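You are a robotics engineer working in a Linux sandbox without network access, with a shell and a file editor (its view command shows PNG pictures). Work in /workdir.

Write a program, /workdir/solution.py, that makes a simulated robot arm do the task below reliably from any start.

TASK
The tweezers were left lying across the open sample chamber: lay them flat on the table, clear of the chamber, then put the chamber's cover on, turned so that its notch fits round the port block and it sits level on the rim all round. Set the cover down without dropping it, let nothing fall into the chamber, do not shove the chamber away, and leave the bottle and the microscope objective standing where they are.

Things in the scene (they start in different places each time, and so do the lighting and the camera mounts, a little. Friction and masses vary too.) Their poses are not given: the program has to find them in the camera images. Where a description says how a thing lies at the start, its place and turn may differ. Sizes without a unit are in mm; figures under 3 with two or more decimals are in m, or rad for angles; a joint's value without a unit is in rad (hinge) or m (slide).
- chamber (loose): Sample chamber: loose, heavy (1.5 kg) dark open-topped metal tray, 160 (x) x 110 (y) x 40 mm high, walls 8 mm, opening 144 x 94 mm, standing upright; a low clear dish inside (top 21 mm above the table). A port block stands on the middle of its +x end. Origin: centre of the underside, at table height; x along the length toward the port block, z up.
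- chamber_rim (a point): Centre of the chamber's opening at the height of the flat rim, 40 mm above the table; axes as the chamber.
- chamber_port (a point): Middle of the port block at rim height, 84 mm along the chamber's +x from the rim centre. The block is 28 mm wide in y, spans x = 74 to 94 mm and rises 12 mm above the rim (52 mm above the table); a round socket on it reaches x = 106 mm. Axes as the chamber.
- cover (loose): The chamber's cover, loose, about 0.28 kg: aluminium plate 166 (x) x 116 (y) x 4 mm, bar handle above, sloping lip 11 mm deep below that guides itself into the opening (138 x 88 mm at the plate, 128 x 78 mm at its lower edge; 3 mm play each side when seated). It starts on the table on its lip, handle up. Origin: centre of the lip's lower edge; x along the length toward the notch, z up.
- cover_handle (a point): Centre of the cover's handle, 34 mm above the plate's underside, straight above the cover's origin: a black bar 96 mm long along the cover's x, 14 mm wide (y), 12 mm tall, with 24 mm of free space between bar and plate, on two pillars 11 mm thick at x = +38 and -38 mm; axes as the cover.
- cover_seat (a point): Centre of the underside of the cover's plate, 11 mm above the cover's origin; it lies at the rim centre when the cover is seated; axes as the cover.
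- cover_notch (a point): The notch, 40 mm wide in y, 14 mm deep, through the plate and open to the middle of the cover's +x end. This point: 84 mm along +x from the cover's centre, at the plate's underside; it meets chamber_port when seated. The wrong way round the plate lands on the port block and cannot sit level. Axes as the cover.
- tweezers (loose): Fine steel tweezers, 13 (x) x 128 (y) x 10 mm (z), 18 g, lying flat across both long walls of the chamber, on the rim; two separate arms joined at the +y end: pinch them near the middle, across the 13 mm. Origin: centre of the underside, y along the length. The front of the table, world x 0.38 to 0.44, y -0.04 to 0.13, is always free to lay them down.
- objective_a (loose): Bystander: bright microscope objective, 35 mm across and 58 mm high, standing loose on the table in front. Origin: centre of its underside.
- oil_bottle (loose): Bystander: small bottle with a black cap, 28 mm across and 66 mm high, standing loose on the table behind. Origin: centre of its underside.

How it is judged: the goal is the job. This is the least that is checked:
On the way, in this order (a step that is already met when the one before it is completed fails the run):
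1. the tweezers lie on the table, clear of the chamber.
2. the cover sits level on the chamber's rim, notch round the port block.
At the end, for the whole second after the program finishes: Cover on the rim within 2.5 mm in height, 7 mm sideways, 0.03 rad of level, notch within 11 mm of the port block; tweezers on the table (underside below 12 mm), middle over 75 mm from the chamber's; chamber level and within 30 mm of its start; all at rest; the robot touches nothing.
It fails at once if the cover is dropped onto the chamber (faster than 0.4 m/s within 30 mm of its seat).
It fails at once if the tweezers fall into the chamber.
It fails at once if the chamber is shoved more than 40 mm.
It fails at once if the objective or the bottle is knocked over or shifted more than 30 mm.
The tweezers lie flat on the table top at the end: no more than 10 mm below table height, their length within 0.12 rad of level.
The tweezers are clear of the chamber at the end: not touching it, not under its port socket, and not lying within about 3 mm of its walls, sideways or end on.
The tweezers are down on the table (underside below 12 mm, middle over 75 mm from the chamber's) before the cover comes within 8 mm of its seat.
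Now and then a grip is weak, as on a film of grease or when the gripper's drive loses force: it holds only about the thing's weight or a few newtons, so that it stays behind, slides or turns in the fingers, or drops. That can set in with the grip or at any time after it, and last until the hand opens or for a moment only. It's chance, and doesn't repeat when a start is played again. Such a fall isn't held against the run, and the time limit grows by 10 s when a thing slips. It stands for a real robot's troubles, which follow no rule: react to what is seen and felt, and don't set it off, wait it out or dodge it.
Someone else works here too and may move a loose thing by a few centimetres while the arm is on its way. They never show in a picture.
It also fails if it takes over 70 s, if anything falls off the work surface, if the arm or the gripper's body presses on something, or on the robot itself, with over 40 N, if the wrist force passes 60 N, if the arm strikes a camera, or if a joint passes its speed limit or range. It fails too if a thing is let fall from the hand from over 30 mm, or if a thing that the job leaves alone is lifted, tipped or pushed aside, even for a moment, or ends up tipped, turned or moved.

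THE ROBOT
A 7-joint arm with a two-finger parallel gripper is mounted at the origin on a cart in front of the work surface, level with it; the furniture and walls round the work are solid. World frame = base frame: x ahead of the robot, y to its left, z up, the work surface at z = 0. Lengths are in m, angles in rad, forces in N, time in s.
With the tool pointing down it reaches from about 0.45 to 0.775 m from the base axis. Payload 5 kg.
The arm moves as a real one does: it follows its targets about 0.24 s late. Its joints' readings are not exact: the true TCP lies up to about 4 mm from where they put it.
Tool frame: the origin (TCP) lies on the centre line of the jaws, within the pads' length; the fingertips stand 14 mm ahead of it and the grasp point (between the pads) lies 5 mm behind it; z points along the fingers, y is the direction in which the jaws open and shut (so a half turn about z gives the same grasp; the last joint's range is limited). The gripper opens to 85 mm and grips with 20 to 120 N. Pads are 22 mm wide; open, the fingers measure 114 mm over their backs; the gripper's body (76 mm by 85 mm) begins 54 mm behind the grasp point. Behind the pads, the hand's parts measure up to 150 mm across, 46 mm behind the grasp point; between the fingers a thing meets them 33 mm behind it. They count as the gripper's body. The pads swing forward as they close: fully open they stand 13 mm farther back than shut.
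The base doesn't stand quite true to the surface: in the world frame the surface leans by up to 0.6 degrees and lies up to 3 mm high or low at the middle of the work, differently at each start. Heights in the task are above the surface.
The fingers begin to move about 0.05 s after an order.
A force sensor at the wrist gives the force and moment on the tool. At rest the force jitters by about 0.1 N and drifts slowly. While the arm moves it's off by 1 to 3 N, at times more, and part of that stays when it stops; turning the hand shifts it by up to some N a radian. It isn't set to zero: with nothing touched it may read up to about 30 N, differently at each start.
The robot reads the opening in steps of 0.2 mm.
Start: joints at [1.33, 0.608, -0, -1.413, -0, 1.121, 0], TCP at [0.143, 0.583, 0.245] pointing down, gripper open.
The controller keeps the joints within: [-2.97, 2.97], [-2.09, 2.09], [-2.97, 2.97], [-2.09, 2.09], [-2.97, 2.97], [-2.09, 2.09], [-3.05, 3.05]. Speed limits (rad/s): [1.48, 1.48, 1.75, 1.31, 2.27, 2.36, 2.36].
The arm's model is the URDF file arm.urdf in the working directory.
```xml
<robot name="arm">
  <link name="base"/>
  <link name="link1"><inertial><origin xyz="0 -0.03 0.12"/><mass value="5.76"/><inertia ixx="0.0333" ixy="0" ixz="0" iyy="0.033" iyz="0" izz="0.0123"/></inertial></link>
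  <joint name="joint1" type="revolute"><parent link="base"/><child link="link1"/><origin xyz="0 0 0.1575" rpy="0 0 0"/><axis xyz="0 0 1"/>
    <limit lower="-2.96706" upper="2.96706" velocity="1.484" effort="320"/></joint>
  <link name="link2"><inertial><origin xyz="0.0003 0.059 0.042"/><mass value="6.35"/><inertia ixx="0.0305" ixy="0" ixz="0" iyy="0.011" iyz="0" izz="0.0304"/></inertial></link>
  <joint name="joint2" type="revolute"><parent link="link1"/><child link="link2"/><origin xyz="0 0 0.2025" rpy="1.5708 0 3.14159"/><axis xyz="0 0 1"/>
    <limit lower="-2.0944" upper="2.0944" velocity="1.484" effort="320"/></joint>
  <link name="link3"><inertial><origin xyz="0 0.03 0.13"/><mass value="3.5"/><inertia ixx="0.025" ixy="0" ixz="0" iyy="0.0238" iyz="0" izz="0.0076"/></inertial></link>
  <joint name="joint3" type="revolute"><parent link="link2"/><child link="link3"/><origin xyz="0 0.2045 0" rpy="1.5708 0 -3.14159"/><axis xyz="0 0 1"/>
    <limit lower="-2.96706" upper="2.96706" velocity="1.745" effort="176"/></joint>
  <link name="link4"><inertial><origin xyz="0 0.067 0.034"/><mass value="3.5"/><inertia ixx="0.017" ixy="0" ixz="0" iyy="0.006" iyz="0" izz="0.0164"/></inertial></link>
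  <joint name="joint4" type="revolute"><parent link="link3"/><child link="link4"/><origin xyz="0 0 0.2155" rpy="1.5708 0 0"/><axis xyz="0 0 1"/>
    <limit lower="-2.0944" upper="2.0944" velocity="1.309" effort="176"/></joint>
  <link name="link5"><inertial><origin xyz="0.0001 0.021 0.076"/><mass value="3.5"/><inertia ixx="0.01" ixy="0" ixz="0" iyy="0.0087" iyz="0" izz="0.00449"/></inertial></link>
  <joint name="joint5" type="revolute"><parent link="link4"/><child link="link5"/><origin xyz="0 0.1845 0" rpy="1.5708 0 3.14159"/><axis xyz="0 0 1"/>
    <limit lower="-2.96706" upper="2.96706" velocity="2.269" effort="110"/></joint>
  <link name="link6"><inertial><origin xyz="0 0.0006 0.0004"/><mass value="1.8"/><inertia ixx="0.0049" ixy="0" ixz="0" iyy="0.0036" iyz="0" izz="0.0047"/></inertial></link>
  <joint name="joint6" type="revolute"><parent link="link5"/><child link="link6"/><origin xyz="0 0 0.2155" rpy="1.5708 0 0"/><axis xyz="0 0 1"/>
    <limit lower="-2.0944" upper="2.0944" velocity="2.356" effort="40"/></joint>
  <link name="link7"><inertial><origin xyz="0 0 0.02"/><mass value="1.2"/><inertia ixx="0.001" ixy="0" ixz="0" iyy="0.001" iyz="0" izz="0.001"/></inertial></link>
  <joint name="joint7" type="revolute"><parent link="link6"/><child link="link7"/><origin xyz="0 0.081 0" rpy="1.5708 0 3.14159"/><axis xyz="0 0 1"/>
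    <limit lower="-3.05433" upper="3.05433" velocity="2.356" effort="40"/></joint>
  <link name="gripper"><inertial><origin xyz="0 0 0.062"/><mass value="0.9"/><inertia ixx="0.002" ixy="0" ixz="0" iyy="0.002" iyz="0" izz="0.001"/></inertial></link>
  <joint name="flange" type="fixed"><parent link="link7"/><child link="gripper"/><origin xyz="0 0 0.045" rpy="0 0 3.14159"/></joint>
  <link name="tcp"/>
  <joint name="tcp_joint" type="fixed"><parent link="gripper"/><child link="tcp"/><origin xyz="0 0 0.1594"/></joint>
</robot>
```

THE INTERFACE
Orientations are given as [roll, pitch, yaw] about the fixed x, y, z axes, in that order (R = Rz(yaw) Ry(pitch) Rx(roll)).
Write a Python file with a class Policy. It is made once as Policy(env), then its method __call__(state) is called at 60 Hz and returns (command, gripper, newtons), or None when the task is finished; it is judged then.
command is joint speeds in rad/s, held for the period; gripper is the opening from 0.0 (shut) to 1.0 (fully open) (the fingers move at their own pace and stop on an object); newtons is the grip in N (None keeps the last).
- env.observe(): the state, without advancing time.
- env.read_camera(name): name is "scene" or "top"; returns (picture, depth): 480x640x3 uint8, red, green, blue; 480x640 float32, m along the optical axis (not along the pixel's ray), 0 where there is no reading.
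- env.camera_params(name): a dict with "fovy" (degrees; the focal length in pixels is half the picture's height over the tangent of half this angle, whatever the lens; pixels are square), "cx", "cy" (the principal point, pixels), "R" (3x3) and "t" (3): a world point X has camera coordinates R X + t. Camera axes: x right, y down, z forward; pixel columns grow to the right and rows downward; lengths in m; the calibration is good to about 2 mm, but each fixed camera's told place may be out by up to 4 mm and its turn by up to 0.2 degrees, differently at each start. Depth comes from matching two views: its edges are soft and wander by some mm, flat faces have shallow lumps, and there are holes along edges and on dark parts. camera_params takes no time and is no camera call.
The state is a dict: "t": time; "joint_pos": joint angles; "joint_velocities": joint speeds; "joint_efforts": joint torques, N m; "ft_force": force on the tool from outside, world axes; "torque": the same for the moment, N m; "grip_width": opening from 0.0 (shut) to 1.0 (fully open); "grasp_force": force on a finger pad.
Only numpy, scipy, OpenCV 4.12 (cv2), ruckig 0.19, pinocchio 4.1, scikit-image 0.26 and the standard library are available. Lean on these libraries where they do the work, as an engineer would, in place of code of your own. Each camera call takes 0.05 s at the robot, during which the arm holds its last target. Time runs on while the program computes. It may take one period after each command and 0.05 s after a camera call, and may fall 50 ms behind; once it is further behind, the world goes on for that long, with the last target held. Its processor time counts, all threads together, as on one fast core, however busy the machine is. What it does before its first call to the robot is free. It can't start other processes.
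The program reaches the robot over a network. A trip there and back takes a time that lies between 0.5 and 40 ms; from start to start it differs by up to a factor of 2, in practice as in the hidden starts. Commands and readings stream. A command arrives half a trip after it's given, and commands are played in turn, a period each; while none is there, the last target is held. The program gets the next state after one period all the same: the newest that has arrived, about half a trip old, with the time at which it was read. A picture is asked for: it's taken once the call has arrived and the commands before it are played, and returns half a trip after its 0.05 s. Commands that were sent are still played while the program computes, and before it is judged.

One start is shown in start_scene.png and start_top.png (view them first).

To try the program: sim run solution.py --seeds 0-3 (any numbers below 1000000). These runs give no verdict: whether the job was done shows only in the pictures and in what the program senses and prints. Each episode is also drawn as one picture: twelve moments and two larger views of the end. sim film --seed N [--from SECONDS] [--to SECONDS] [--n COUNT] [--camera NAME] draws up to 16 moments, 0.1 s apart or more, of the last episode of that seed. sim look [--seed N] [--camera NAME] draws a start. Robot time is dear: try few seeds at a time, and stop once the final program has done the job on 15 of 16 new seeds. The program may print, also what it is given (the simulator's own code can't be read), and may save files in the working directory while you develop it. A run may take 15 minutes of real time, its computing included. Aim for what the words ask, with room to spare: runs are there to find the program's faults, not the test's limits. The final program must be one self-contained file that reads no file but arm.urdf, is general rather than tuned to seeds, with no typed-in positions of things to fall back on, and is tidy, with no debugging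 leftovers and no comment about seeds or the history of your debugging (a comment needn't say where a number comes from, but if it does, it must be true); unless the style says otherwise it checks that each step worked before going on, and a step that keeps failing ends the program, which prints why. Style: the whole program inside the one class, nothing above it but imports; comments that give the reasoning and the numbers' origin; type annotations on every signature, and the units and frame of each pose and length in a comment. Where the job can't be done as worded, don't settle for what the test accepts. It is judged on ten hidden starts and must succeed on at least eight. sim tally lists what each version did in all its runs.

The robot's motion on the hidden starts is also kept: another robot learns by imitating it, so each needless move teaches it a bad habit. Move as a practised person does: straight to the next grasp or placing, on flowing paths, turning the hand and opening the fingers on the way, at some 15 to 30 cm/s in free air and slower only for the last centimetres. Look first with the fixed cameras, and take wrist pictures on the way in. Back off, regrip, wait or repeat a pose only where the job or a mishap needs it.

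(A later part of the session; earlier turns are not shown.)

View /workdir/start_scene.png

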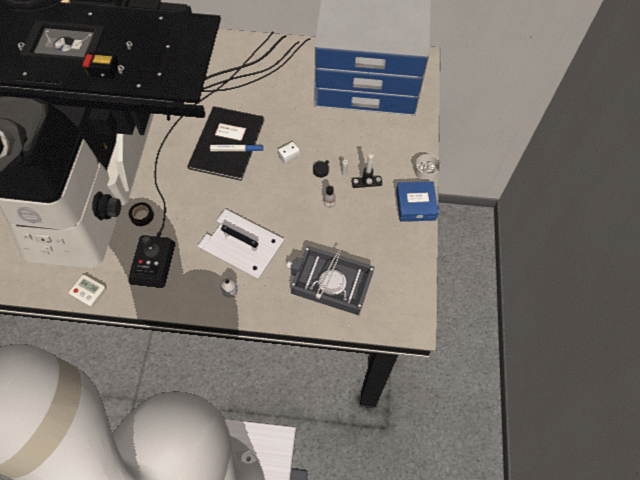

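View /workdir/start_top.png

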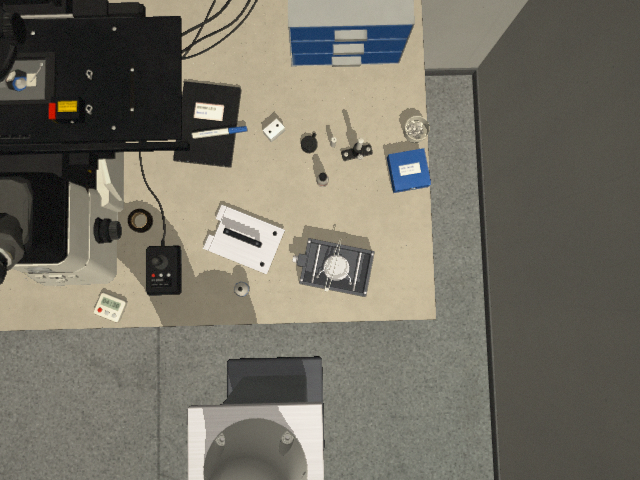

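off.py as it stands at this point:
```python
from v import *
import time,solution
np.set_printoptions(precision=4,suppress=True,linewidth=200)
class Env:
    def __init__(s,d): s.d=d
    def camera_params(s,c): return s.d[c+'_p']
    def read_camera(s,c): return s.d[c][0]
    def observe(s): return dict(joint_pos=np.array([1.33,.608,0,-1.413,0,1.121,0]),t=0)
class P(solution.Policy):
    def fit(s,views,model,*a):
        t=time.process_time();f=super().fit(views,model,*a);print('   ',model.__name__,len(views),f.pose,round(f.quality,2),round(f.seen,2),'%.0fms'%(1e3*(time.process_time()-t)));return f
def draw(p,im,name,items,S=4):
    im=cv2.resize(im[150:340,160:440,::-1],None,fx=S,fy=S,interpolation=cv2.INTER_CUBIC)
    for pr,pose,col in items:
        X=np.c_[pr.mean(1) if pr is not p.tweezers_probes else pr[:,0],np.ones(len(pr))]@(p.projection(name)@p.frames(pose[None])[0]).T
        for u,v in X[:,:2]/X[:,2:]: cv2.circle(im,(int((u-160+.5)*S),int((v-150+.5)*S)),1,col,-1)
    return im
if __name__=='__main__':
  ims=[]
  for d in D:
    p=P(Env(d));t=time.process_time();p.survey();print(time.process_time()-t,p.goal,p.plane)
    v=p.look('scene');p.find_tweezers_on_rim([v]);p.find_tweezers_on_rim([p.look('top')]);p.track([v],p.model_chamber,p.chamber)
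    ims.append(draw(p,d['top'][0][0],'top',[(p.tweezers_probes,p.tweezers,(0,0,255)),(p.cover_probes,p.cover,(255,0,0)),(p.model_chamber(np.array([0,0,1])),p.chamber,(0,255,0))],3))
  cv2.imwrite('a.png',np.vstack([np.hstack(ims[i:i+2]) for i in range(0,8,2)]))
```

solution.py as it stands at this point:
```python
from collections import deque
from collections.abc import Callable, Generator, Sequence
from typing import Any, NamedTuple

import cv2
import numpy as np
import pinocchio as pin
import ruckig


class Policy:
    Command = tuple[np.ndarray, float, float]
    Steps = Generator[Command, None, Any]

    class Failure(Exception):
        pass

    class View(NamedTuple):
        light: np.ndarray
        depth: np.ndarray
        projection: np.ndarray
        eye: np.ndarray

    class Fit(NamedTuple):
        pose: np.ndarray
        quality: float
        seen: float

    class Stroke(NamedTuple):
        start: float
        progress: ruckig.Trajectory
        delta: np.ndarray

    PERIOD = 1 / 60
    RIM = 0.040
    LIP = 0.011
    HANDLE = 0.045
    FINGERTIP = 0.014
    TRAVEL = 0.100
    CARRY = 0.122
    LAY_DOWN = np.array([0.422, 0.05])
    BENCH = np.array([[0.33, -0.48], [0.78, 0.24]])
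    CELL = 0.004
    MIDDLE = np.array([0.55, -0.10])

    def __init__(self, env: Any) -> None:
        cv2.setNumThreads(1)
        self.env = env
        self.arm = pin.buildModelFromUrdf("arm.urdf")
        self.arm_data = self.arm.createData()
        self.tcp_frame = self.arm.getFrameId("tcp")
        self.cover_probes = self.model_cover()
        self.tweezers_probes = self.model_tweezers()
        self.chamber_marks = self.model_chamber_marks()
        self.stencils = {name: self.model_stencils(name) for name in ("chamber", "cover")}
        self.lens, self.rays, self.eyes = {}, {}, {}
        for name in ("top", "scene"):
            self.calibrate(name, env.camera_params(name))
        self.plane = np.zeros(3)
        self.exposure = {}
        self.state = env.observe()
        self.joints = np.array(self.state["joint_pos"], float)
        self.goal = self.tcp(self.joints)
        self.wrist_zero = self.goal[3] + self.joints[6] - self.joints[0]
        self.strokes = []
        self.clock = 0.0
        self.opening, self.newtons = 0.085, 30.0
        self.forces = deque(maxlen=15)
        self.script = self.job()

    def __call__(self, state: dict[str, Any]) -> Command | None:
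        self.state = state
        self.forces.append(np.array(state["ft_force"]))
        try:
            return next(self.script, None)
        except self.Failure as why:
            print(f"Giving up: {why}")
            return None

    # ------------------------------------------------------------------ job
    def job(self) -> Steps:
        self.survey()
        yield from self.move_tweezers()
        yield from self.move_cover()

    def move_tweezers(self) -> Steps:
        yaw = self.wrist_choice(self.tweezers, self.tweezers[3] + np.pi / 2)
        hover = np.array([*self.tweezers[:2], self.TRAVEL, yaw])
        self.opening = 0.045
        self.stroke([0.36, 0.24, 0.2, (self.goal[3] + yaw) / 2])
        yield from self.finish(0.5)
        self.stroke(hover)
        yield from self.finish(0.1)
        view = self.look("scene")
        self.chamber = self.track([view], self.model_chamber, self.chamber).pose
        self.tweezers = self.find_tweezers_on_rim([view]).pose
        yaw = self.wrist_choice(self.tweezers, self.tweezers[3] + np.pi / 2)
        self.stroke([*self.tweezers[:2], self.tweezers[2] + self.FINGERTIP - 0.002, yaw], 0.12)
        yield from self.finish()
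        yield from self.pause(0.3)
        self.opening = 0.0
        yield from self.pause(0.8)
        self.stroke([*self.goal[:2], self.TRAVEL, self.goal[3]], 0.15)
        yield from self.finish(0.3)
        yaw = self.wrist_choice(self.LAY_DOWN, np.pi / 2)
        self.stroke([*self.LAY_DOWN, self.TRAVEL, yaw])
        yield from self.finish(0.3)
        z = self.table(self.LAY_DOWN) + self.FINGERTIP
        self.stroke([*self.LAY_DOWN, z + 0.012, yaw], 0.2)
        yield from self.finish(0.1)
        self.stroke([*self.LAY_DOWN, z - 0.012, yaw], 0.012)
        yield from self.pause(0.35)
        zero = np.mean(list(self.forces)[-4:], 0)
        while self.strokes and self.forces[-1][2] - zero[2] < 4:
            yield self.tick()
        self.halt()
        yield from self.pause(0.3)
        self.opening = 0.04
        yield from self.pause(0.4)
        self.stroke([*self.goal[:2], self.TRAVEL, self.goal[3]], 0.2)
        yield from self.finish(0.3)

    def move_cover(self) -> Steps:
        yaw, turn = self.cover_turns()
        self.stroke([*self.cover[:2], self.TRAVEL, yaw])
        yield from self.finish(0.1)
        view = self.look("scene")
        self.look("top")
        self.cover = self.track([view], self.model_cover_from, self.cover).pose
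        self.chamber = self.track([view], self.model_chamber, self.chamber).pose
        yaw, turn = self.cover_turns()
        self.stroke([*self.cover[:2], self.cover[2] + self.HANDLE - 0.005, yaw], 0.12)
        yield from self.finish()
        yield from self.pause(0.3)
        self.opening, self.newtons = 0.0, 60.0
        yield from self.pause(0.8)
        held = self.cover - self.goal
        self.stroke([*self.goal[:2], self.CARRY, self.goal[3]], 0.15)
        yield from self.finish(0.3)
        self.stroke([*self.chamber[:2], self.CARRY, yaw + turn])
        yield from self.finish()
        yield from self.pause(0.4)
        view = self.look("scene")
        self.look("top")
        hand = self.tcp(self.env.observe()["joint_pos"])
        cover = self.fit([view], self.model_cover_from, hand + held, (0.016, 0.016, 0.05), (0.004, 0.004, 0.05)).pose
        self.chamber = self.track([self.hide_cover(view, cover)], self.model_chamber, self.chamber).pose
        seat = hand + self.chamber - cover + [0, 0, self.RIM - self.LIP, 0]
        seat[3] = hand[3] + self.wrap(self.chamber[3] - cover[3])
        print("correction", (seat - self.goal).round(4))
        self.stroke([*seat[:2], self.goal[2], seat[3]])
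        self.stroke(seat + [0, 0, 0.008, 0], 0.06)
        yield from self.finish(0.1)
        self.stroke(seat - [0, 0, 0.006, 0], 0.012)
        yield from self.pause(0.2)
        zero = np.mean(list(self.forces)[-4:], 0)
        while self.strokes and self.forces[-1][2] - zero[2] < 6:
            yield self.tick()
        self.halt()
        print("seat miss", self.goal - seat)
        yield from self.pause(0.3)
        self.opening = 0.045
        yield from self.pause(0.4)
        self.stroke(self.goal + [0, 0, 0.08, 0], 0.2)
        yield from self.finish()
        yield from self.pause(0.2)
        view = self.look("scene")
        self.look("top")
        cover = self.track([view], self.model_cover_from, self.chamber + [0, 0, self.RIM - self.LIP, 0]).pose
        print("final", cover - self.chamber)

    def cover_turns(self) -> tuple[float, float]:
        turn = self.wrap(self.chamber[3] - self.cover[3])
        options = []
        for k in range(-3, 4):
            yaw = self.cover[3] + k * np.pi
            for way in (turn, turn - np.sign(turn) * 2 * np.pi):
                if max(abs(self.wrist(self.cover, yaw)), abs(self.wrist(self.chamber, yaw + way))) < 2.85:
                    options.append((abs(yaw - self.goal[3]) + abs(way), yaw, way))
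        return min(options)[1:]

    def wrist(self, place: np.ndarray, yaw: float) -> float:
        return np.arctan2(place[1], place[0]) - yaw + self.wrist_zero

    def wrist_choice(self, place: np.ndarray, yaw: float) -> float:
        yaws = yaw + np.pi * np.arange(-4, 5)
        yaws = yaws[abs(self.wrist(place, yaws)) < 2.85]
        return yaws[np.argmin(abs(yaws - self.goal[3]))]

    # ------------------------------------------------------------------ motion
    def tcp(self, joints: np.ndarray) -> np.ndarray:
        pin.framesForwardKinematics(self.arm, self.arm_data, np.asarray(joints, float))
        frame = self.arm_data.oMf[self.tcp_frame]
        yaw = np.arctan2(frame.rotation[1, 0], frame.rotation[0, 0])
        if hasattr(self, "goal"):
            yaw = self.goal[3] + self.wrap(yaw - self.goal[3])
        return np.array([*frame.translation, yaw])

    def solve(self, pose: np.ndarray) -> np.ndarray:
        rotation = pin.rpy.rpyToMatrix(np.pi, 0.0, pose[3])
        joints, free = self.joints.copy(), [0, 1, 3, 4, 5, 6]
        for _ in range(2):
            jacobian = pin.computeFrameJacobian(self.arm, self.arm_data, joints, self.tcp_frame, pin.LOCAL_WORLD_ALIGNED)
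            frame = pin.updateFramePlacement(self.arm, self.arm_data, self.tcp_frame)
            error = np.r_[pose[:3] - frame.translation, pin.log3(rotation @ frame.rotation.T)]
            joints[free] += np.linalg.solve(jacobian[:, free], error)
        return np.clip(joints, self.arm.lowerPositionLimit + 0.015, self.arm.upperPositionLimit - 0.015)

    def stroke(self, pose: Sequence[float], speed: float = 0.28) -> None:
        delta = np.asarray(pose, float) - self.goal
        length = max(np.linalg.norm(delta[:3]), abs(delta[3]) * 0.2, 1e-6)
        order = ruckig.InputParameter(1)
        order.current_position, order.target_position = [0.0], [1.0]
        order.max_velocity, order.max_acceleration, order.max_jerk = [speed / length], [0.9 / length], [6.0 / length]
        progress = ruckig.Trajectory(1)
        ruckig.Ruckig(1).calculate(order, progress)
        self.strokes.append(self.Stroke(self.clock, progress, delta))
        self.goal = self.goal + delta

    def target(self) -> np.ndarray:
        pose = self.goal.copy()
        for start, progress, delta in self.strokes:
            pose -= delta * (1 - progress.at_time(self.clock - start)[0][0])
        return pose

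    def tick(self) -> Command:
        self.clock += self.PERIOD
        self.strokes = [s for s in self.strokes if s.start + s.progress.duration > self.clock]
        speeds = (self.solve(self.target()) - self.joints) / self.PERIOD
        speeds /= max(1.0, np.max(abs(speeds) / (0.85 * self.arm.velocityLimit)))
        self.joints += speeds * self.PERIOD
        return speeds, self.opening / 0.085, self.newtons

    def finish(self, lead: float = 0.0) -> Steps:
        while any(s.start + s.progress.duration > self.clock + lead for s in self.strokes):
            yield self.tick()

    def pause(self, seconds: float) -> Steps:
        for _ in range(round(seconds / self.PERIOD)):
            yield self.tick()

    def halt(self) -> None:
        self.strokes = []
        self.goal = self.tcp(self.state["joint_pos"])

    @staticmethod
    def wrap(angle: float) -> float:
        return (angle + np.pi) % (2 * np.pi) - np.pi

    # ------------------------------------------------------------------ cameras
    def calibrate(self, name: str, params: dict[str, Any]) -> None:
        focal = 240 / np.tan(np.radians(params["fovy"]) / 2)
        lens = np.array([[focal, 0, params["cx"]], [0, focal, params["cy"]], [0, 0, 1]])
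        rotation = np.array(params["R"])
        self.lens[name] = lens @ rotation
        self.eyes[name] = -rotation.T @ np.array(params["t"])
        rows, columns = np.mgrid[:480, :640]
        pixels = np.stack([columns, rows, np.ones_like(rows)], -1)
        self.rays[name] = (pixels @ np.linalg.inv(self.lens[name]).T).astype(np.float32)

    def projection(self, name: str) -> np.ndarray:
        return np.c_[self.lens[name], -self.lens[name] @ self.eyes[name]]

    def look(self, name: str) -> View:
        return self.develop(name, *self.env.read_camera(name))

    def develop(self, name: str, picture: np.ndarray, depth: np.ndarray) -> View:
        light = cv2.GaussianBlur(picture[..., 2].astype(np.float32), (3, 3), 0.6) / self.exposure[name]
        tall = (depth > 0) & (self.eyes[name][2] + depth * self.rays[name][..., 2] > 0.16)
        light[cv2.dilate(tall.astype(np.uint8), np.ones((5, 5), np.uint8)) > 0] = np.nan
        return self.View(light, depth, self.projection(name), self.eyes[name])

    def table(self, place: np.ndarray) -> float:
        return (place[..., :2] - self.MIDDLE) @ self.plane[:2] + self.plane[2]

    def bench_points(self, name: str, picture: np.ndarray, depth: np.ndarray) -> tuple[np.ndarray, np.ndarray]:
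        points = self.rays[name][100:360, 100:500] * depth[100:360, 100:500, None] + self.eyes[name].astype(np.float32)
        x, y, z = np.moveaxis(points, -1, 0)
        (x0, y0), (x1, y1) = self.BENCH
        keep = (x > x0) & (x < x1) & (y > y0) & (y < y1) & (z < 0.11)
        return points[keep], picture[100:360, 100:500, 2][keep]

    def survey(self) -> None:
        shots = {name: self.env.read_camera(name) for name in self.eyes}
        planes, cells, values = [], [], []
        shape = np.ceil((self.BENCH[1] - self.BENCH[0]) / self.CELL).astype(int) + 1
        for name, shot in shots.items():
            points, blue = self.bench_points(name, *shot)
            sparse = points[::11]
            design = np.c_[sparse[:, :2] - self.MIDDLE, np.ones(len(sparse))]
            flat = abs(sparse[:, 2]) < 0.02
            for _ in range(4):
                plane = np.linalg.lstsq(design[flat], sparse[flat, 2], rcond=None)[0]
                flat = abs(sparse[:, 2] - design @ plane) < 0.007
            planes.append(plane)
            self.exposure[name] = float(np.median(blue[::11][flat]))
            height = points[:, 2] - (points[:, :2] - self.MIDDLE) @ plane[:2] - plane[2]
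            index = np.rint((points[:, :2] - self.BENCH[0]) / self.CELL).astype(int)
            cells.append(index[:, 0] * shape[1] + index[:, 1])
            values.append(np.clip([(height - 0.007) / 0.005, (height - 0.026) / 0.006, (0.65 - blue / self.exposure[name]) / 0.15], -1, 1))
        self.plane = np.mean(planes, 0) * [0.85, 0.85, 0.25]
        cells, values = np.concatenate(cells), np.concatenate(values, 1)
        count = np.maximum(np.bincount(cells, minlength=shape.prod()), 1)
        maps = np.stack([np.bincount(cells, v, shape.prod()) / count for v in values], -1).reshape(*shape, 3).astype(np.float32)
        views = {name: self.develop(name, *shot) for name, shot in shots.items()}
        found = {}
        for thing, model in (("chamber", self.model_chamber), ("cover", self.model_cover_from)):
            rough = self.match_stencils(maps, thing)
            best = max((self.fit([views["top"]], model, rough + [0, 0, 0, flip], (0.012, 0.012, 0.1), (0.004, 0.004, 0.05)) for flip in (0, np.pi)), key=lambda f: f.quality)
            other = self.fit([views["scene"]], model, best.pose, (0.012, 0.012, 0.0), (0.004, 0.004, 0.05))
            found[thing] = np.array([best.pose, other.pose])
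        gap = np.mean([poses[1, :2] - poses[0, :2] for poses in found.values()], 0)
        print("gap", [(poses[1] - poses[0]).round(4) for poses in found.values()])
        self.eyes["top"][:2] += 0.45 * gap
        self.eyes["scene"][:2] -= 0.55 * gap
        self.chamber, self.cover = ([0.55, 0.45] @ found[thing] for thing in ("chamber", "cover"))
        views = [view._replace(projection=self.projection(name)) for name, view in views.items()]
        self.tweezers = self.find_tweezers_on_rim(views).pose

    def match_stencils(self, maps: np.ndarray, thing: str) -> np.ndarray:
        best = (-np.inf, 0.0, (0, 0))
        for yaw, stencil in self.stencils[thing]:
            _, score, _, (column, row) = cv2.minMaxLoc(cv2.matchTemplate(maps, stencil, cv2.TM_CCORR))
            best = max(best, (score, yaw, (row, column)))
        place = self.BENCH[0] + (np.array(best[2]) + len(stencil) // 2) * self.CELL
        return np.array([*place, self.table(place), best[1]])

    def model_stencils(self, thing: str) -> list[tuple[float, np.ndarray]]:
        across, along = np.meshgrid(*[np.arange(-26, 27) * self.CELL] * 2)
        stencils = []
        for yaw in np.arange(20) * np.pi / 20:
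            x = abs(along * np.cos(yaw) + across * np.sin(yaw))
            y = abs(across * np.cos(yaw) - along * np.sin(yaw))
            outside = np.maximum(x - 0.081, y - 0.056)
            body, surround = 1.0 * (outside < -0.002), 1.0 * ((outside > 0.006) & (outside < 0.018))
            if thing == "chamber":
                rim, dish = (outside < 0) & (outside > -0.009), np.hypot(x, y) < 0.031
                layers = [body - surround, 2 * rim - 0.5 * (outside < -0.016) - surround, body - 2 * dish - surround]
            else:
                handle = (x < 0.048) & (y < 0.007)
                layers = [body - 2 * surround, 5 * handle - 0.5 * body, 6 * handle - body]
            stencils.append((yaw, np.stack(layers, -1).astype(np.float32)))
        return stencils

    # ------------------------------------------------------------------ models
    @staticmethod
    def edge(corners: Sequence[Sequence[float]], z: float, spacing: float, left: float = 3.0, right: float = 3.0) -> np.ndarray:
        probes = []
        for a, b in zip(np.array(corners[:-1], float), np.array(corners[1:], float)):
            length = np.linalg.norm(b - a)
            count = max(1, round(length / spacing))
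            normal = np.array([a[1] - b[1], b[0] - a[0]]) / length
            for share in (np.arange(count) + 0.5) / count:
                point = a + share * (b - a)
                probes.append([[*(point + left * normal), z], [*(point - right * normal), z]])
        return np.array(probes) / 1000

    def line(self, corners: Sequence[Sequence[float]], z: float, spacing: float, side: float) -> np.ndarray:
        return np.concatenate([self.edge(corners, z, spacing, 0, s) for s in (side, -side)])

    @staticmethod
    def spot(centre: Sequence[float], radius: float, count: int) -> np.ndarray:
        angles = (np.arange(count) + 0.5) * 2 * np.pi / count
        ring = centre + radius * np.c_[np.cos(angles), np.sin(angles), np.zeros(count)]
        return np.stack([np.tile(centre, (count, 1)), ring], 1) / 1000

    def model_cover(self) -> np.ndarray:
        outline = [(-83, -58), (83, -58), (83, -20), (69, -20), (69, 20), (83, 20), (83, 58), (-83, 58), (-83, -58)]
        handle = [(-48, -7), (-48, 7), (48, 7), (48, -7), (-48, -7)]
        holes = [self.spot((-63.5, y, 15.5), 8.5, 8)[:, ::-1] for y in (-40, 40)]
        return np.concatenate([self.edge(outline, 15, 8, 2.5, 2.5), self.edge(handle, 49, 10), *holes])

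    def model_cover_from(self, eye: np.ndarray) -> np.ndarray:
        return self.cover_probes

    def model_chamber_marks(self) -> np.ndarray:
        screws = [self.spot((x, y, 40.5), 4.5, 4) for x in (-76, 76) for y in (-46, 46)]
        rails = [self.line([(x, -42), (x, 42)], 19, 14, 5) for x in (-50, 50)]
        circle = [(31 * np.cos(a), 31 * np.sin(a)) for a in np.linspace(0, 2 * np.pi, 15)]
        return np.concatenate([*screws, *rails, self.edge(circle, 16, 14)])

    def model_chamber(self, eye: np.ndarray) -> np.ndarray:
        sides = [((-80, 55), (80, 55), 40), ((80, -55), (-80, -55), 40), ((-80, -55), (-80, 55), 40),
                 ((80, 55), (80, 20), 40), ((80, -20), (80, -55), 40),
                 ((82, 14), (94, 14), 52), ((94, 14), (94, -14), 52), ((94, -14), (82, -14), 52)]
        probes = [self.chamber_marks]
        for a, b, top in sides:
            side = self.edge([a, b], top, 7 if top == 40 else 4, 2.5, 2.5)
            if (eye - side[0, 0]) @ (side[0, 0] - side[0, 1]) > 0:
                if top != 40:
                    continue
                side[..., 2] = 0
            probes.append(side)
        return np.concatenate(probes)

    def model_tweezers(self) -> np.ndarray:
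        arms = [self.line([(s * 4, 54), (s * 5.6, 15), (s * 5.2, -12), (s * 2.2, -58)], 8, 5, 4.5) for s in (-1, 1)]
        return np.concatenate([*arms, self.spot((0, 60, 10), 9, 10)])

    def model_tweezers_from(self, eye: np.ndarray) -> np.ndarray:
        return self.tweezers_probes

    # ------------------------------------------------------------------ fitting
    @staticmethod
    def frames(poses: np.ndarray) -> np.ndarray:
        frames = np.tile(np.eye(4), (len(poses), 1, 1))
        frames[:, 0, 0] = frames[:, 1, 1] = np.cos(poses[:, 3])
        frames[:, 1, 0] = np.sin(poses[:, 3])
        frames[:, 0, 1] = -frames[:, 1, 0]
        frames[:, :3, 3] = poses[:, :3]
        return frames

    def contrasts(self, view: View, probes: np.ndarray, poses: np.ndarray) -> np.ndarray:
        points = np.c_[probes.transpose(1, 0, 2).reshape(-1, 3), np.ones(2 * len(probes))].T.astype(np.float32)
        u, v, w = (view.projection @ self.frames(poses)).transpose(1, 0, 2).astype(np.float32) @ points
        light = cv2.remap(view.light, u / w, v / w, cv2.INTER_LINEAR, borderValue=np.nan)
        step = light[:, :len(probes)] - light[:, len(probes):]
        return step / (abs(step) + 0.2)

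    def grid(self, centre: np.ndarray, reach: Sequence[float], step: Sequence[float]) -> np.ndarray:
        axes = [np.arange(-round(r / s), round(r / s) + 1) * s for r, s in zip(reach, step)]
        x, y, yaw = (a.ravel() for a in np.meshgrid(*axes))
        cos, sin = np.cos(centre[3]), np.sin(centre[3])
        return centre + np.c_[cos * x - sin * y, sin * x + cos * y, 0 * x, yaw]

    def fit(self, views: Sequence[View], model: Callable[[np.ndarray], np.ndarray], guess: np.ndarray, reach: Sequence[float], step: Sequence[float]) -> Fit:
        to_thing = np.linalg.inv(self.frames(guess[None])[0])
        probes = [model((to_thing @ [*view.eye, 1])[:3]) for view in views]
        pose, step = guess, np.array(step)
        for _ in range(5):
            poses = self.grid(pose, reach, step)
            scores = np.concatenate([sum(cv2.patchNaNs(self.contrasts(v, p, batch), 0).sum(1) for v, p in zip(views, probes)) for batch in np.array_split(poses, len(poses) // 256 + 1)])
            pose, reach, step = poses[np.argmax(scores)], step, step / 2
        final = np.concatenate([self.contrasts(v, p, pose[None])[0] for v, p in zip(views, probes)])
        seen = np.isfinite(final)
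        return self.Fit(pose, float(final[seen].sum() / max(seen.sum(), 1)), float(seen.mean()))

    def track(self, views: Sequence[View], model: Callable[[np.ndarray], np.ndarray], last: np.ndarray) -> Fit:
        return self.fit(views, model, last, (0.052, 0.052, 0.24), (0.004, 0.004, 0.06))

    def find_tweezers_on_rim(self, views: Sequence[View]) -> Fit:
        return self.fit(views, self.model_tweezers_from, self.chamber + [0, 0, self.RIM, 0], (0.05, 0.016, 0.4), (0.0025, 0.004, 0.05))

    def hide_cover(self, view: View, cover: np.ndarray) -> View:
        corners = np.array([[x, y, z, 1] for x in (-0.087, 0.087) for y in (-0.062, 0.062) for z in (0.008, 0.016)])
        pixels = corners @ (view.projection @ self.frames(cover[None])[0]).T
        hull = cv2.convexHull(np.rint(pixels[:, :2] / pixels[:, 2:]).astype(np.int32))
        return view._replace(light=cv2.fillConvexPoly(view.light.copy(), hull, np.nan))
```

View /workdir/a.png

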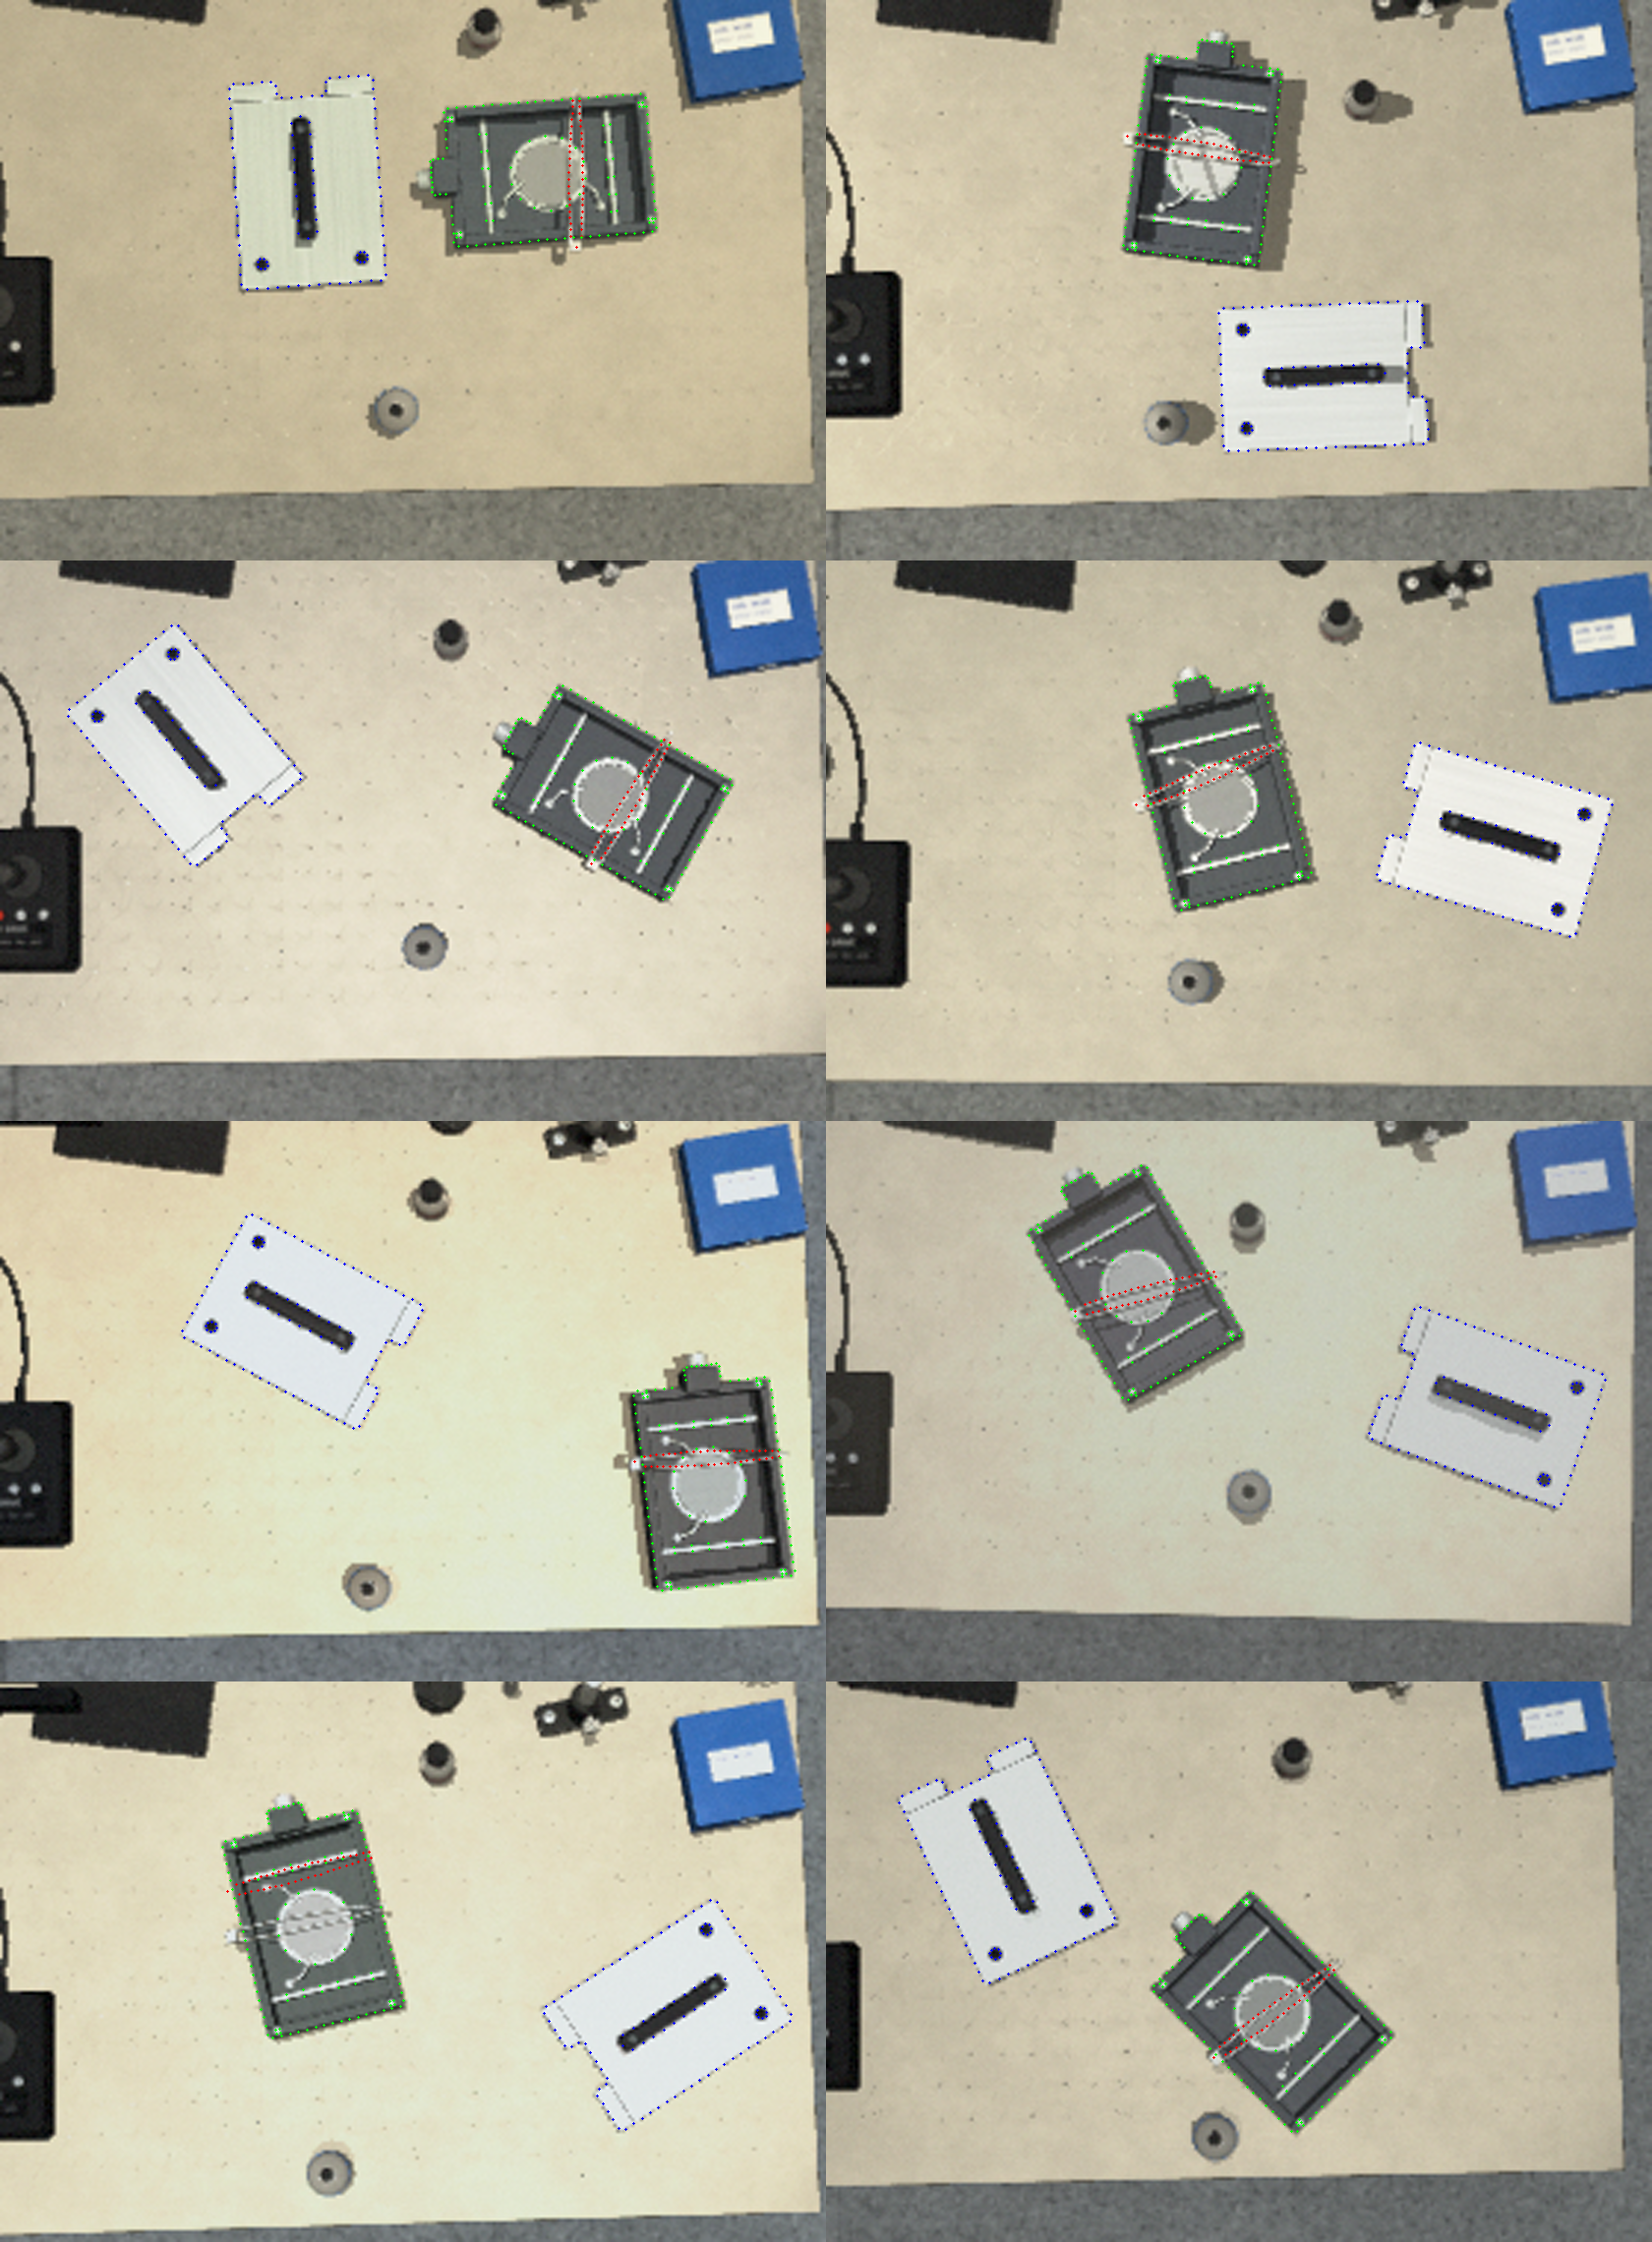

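```bash
cd /workdir; python - <<'E'
s=open('solution.py').read()
s=s.replace('''        return self.fit(views, self.model_tweezers_from, self.chamber''','''        for x in (-0.05, 0.05):
            views = [self.hide(view, self.chamber, (x - 0.002, -0.045, 0.018), (x + 0.002, 0.045, 0.02)) for view in views]
        return self.fit(views, self.model_tweezers_from, self.chamber''')
s=s[:s.index('    def hide_cover')]+'''    def hide_cover(self, view: View, cover: np.ndarray) -> View:
        return self.hide(view, cover, (-0.086, -0.061, 0.008), (0.086, 0.061, 0.016))

    def hide(self, view: View, pose: np.ndarray, low: Sequence[float], high: Sequence[float]) -> View:
        corners = np.array([[*corner, 1] for corner in product(*zip(low, high))])
        pixels = corners @ (view.projection @ self.frames(pose[None])[0]).T
        hull = cv2.convexHull(np.rint(pixels[:, :2] / pixels[:, 2:]).astype(np.int32))
        return view._replace(light=cv2.fillConvexPoly(view.light.copy(), hull, np.nan))
'''
s=s.replace("from typing","from itertools import product\nfrom typing")
s=s.replace('''        return np.concatenate([*screws, *rails,''','''        posts = [self.spot((x, 30.5, 14), 6, 4) for x in (-40, 40)]
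        port = np.array([[[-95, y, 52], [88, y, 52]] for y in range(-9, 10, 2)]) / 1000
        return np.concatenate([*screws, *rails, *posts, port,''')
open('solution.py','w').write(s)
E
OMP_NUM_THREADS=1 OPENBLAS_NUM_THREADS=1 python off.py | grep -v cover | cut -c1-90
cat > dbg.txt <<'E'


import pickle, time, os
np.set_printoptions(precision=4, suppress=True, linewidth=200)
_Base = Policy
class _Env:
    def __init__(s, env): s.e = env; s.shots = []
    def observe(s): return s.e.observe()
    def camera_params(s, c): return s.e.camera_params(c)
    def read_camera(s, c):
        a = s.e.observe(); r = s.e.read_camera(c); s.shots.append((c, r, a, s.e.observe())); return r
class Policy(_Base):
    def __init__(s, env):
        s.log = []; s.fits = []; super().__init__(_Env(env)); s.name = '/workdir/data/r%d.pkl' % (env.camera_params('top')['t'][2] * 1e6)
        print(s.name)
    def fit(s, views, model, *a, **k):
        f = super().fit(views, model, *a, **k); s.fits.append((len(s.env.shots), model.__name__, tuple(f)))
        if len(s.env.shots) > 2: print('%.2f' % s.state['t'], model.__name__, f.pose, 'd', f.pose - a[0], 'q%.2f s%.2f' % (f.quality, f.seen))
        return f
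    def __call__(s, st):
        try: r = super().__call__(st)
        except Exception:
            import traceback; print(traceback.format_exc()); r = None
        s.log.append((st, s.joints.copy(), s.opening))
        if r is None:
            pickle.dump(dict(log=s.log, shots=s.env.shots, fits=s.fits, plane=s.plane, eyes=s.eyes, top_p=s.env.camera_params('top'), scene_p=s.env.camera_params('scene')), open(s.name, 'wb'))
        return r
E
cat solution.py dbg.txt > dev.py; sim run dev.py --seeds 0-2
```

```text
    model_chamber 1 [ 0.5908 -0.2248 -0.0011  1.6279] 0.55 1.0 4ms
    model_chamber 1 [ 0.5908 -0.2248 -0.0011  4.7695] 0.39 1.0 4ms
    model_chamber 1 [ 0.5955 -0.2281 -0.0011  1.6341] 0.54 1.0 3ms
gap [array([ 0.0047, -0.0032,  0.    ,  0.0063]), array([ 0.0034, -0.0031,  0.    ,  0.   
    model_tweezers_from 2 [ 0.5909 -0.246   0.0389  1.5463] 0.36 1.0 21ms
0.19747964500000004 [0.1431 0.5826 0.2453 1.33  ] [-0.0031  0.0026 -0.0006]
    model_tweezers_from 1 [ 0.5906 -0.2457  0.0389  1.5401] 0.44 1.0 11ms
    model_tweezers_from 1 [ 0.5909 -0.2463  0.0389  1.5494] 0.29 1.0 11ms
    model_chamber 1 [ 0.5934 -0.2263 -0.0011  1.6344] 0.54 1.0 16ms
    model_chamber 1 [ 0.619  -0.0817  0.0017  2.997 ] 0.44 1.0 4ms
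    model_chamber 1 [ 0.6185 -0.0816  0.0017  6.1386] 0.57 1.0 3ms
    model_chamber 1 [ 0.6128 -0.0757  0.0017  6.1355] 0.52 1.0 3ms
gap [array([-0.0057,  0.0059,  0.    , -0.0031]), array([-0.0063,  0.0042,  0.    , -0.003
    model_tweezers_from 2 [ 0.623  -0.0785  0.0417  6.0903] 0.32 1.0 22ms
0.1898335929999999 [0.1431 0.5826 0.2453 1.33  ] [0.0053 0.0075 0.0012]
    model_tweezers_from 1 [ 0.6222 -0.0784  0.0417  6.0747] 0.41 1.0 13ms
    model_tweezers_from 1 [ 0.6237 -0.0791  0.0417  6.1059] 0.32 1.0 11ms
    model_chamber 1 [ 0.616  -0.0785  0.0017  6.1334] 0.52 1.0 17ms
    model_chamber 1 [ 0.5534 -0.267  -0.      1.0402] 0.66 1.0 4ms
    model_chamber 1 [ 0.5535 -0.2668 -0.      4.1849] 0.49 1.0 3ms
    model_chamber 1 [ 0.5539 -0.2641 -0.      1.0433] 0.66 1.0 2ms
gap [array([0.0005, 0.0029, 0.    , 0.0031]), array([ 0.0002,  0.0018,  0.    , -0.0031])]
    model_tweezers_from 2 [ 0.5461 -0.2791  0.04    1.001 ] 0.34 1.0 18ms
0.163319353 [0.1431 0.5826 0.2453 1.33  ] [ 0.0138  0.0005 -0.0001]
    model_tweezers_from 1 [ 0.5456 -0.278   0.04    0.9978] 0.44 1.0 9ms
    model_tweezers_from 1 [ 0.5463 -0.2804  0.04    1.0072] 0.31 1.0 9ms
    model_chamber 1 [ 0.5539 -0.2653 -0.      1.0453] 0.66 1.0 15ms
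    model_chamber 1 [ 0.5713 -0.0801  0.0006  0.2517] 0.59 1.0 4ms
    model_chamber 1 [ 0.5721 -0.0802  0.0006  3.3901] 0.45 1.0 3ms
    model_chamber 1 [ 0.566  -0.0794  0.0006  0.2485] 0.47 1.0 3ms
gap [array([-0.0053,  0.0007,  0.    , -0.0031]), array([-0.007 ,  0.0002,  0.    ,  0.   
    model_tweezers_from 2 [ 0.5839 -0.0693  0.0406  0.4034] 0.36 0.93 20ms
0.1708397559999999 [0.1431 0.5826 0.2453 1.33  ] [0.0015 0.0043 0.0005]
    model_tweezers_from 1 [ 0.5848 -0.0711  0.0406  0.3878] 0.43 0.86 10ms
    model_tweezers_from 1 [ 0.5838 -0.0699  0.0406  0.4159] 0.35 1.0 11ms
    model_chamber 1 [ 0.5692 -0.0798  0.0006  0.2465] 0.47 1.0 18ms
    model_chamber 1 [ 0.4557 -0.3496 -0.0022  0.0915] 0.65 1.0 3ms
    model_chamber 1 [ 0.456  -0.3501 -0.0022  3.2299] 0.47 1.0 3ms
    model_chamber 1 [ 0.459  -0.3501 -0.0022  0.0915] 0.56 1.0 2ms
gap [array([ 0.0033, -0.0005,  0.    ,  0.    ]), array([0.0015, 0.0012, 0.    , 0.    ])]
    model_tweezers_from 2 [ 0.477  -0.3452  0.0378  0.0383] 0.28 0.97 20ms
0.1749717369999999 [0.1431 0.5826 0.2453 1.33  ] [ 0.0026  0.0073 -0.0002]
    model_tweezers_from 1 [ 0.4777 -0.3455  0.0378  0.029 ] 0.45 0.91 11ms
    model_tweezers_from 1 [ 0.476  -0.3443  0.0378  0.0477] 0.19 1.0 11ms
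    model_chamber 1 [ 0.4575 -0.3503 -0.0022  0.0952] 0.56 1.0 17ms
    model_chamber 1 [ 0.6094 -0.0305  0.0013  0.5494] 0.6 1.0 4ms
    model_chamber 1 [ 0.6099 -0.0304  0.0013  3.691 ] 0.53 1.0 3ms
    model_chamber 1 [ 0.6126 -0.0271  0.0013  0.5494] 0.52 1.0 2ms
gap [array([0.0032, 0.0034, 0.    , 0.    ]), array([0.0027, 0.0041, 0.    , 0.    ])]
    model_tweezers_from 2 [ 0.6021 -0.0405  0.0413  0.2869] 0.25 1.0 20ms
0.17994126899999996 [0.1431 0.5826 0.2453 1.33  ] [-0.0021  0.0016  0.0013]
    model_tweezers_from 1 [ 0.6016 -0.0404  0.0413  0.2775] 0.35 1.0 10ms
    model_tweezers_from 1 [ 0.5925 -0.0381  0.0413  0.3087] 0.22 1.0 10ms
    model_chamber 1 [ 0.611  -0.0292  0.0013  0.5494] 0.52 1.0 15ms
    model_chamber 1 [ 0.5762 -0.0399  0.0005  0.2102] 0.65 1.0 4ms
    model_chamber 1 [ 0.5766 -0.0395  0.0005  3.3518] 0.52 1.0 3ms
    model_chamber 1 [ 0.5781 -0.0392  0.0005  0.2133] 0.53 1.0 3ms
gap [array([0.0019, 0.0007, 0.    , 0.0031]), array([ 0.003 , -0.0006,  0.    ,  0.0063])]
    model_tweezers_from 2 [ 0.5791 -0.0358  0.0405  0.1616] 0.25 1.0 23ms
0.17922737 [0.1431 0.5826 0.2453 1.33  ] [-0.0025 -0.002   0.0007]
    model_tweezers_from 1 [ 0.5788 -0.0349  0.0405  0.1616] 0.37 1.0 12ms
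    model_tweezers_from 1 [ 0.5817 -0.035   0.0405  0.2335] 0.21 1.0 12ms
    model_chamber 1 [ 0.5767 -0.0394  0.0005  0.2154] 0.53 1.0 19ms
    model_chamber 1 [ 0.4733 -0.1571 -0.0013  0.7635] 0.65 1.0 3ms
    model_chamber 1 [ 0.4738 -0.1573 -0.0013  3.9082] 0.48 1.0 3ms
    model_chamber 1 [ 0.4691 -0.157  -0.0013  0.7666] 0.61 1.0 3ms
gap [array([-0.0042,  0.0001,  0.    ,  0.0031]), array([-0.0051, -0.001 ,  0.    , -0.003
    model_tweezers_from 2 [ 0.4729 -0.1597  0.0387  0.6306] 0.28 1.0 20ms
0.1672412839999997 [0.1431 0.5826 0.2453 1.33  ] [ 0.0056  0.0094 -0.0003]
    model_tweezers_from 1 [ 0.4737 -0.1596  0.0387  0.6149] 0.44 1.0 10ms
    model_tweezers_from 1 [ 0.4716 -0.1604  0.0387  0.6462] 0.31 1.0 10ms
    model_chamber 1 [ 0.4716 -0.1569 -0.0013  0.7649] 0.61 1.0 15ms
seed 0: stopped at 8.47 s: the force at the wrist passed 60 N (8.47 s, 0.14 s of it while the program computed)
  peaks (forces smoothed over 0.04 s; joint_speed as a share of its limit): {'wrist_N': 64.34, 'joint_speed': 0.52}
  printed:
    /workdir/data/r1329176.pkl
    gap [array([-0.0053,  0.0007,  0.    , -0.0031]), array([-0.0067,  0.0002,  0.    ,  0.    ])]
    3.51 model_chamber [ 0.5686 -0.0784  0.0006  0.2494] d [-0.0004  0.0015  0.      0.    ] q0.42 s0.86
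    3.51 model_tweezers_from [ 0.5839 -0.0728  0.0406  0.3775] d [0.0154 0.0056 0.     0.1281] q0.31 s0.81
seed 1: ran (22.08 s, 0.13 s of it while the program computed)
  peaks (forces smoothed over 0.04 s; joint_speed as a share of its limit): {'wrist_N': 58.02, 'joint_speed': 0.75}
  printed:
    /workdir/data/r1339196.pkl
    gap [array([ 0.0044, -0.0033,  0.    ,  0.0063]), array([ 0.0036, -0.0031,  0.    ,  0.0031])]
    4.03 model_chamber [ 0.5954 -0.2269 -0.0009  1.6157] d [ 0.0025 -0.0006  0.     -0.015 ] q0.52 s0.49
    4.03 model_tweezers_from [ 0.5908 -0.245   0.0391  1.5532] d [-0.0047 -0.0181  0.     -0.0625] q0.31 s0.84
    12.31 model_cover_from [ 0.5884 -0.0329 -0.0007  0.052 ] d [-0.0007 -0.0003  0.      0.0037] q0.56 s0.71
    12.31 model_chamber [ 0.5932 -0.2265 -0.0009  1.6382] d [-0.0023  0.0004  0.      0.0225] q0.53 s1.00
    16.96 model_cover_from [ 0.5958 -0.2228  0.0819  1.6113] d [ 0.0027  0.0035  0.     -0.025 ] q0.58 s0.50
    16.96 model_chamber [ 0.5947 -0.2274 -0.0009  1.6232] d [ 0.0015 -0.0009  0.     -0.015 ] q0.46 s0.23
    correction [-0.0012 -0.0044 -0.0539  0.01  ]
    seat miss [ 0.0001 -0.0001  0.0007 -0.0001]
    20.60 model_cover_from [ 0.5929 -0.2272  0.0281  1.6532] d [-0.0018  0.0002  0.      0.03  ] q0.67 s0.54
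    final [-0.0018  0.0002  0.029   0.03  ]
seed 2: ran (22.06 s, 0.14 s of it while the program computed)
  peaks (forces smoothed over 0.04 s; joint_speed as a share of its limit): {'wrist_N': 55.63, 'joint_speed': 0.55}; upsets: ['cover was moved 19 mm at 4.4 s']
  printed:
    /workdir/data/r1352439.pkl
    gap [array([-0.006 ,  0.0057,  0.    , -0.0031]), array([-0.0063,  0.0042,  0.    , -0.0031])]
    3.61 model_chamber [ 0.6159 -0.0783  0.0019  6.1341] d [0.0001 0.0005 0.     0.    ] q0.52 s0.88
    3.61 model_tweezers_from [ 0.6088 -0.0916  0.0419  6.0841] d [-0.0071 -0.0133  0.     -0.05  ] q0.20 s0.90
    12.51 model_cover_from [ 0.456  -0.1797 -0.0002  4.7204] d [ 0.0168 -0.0089  0.      0.    ] q0.65 s0.86
    12.51 model_chamber [ 0.5753 -0.12    0.0019  6.1716] d [-0.0407 -0.0417  0.      0.0375] q0.43 s0.11
    17.06 model_cover_from [ 0.5809 -0.1167  0.0819  6.1729] d [0.0059 0.0034 0.     0.0031] q0.69 s0.59
    17.06 model_chamber [ 0.5755 -0.1698  0.0019  6.1641] d [ 0.0002 -0.0498  0.     -0.0075] q0.25 s0.53
    correction [-0.0057 -0.0532 -0.0511 -0.0106]
    seat miss [-0.0001 -0.0004  0.0018 -0.0003]
    20.57 model_cover_from [ 0.5666 -0.1851  0.0309  5.9391] d [-0.0089 -0.0153  0.     -0.225 ] q0.33 s0.93
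    final [-0.0089 -0.0153  0.029  -0.225 ]
seed 0 drawn, picture: /workdir/pics/film_11_0.png
seed 1 drawn, picture: /workdir/pics/film_11_1.png
seed 2 drawn, picture: /workdir/pics/film_11_2.png
3 run
```

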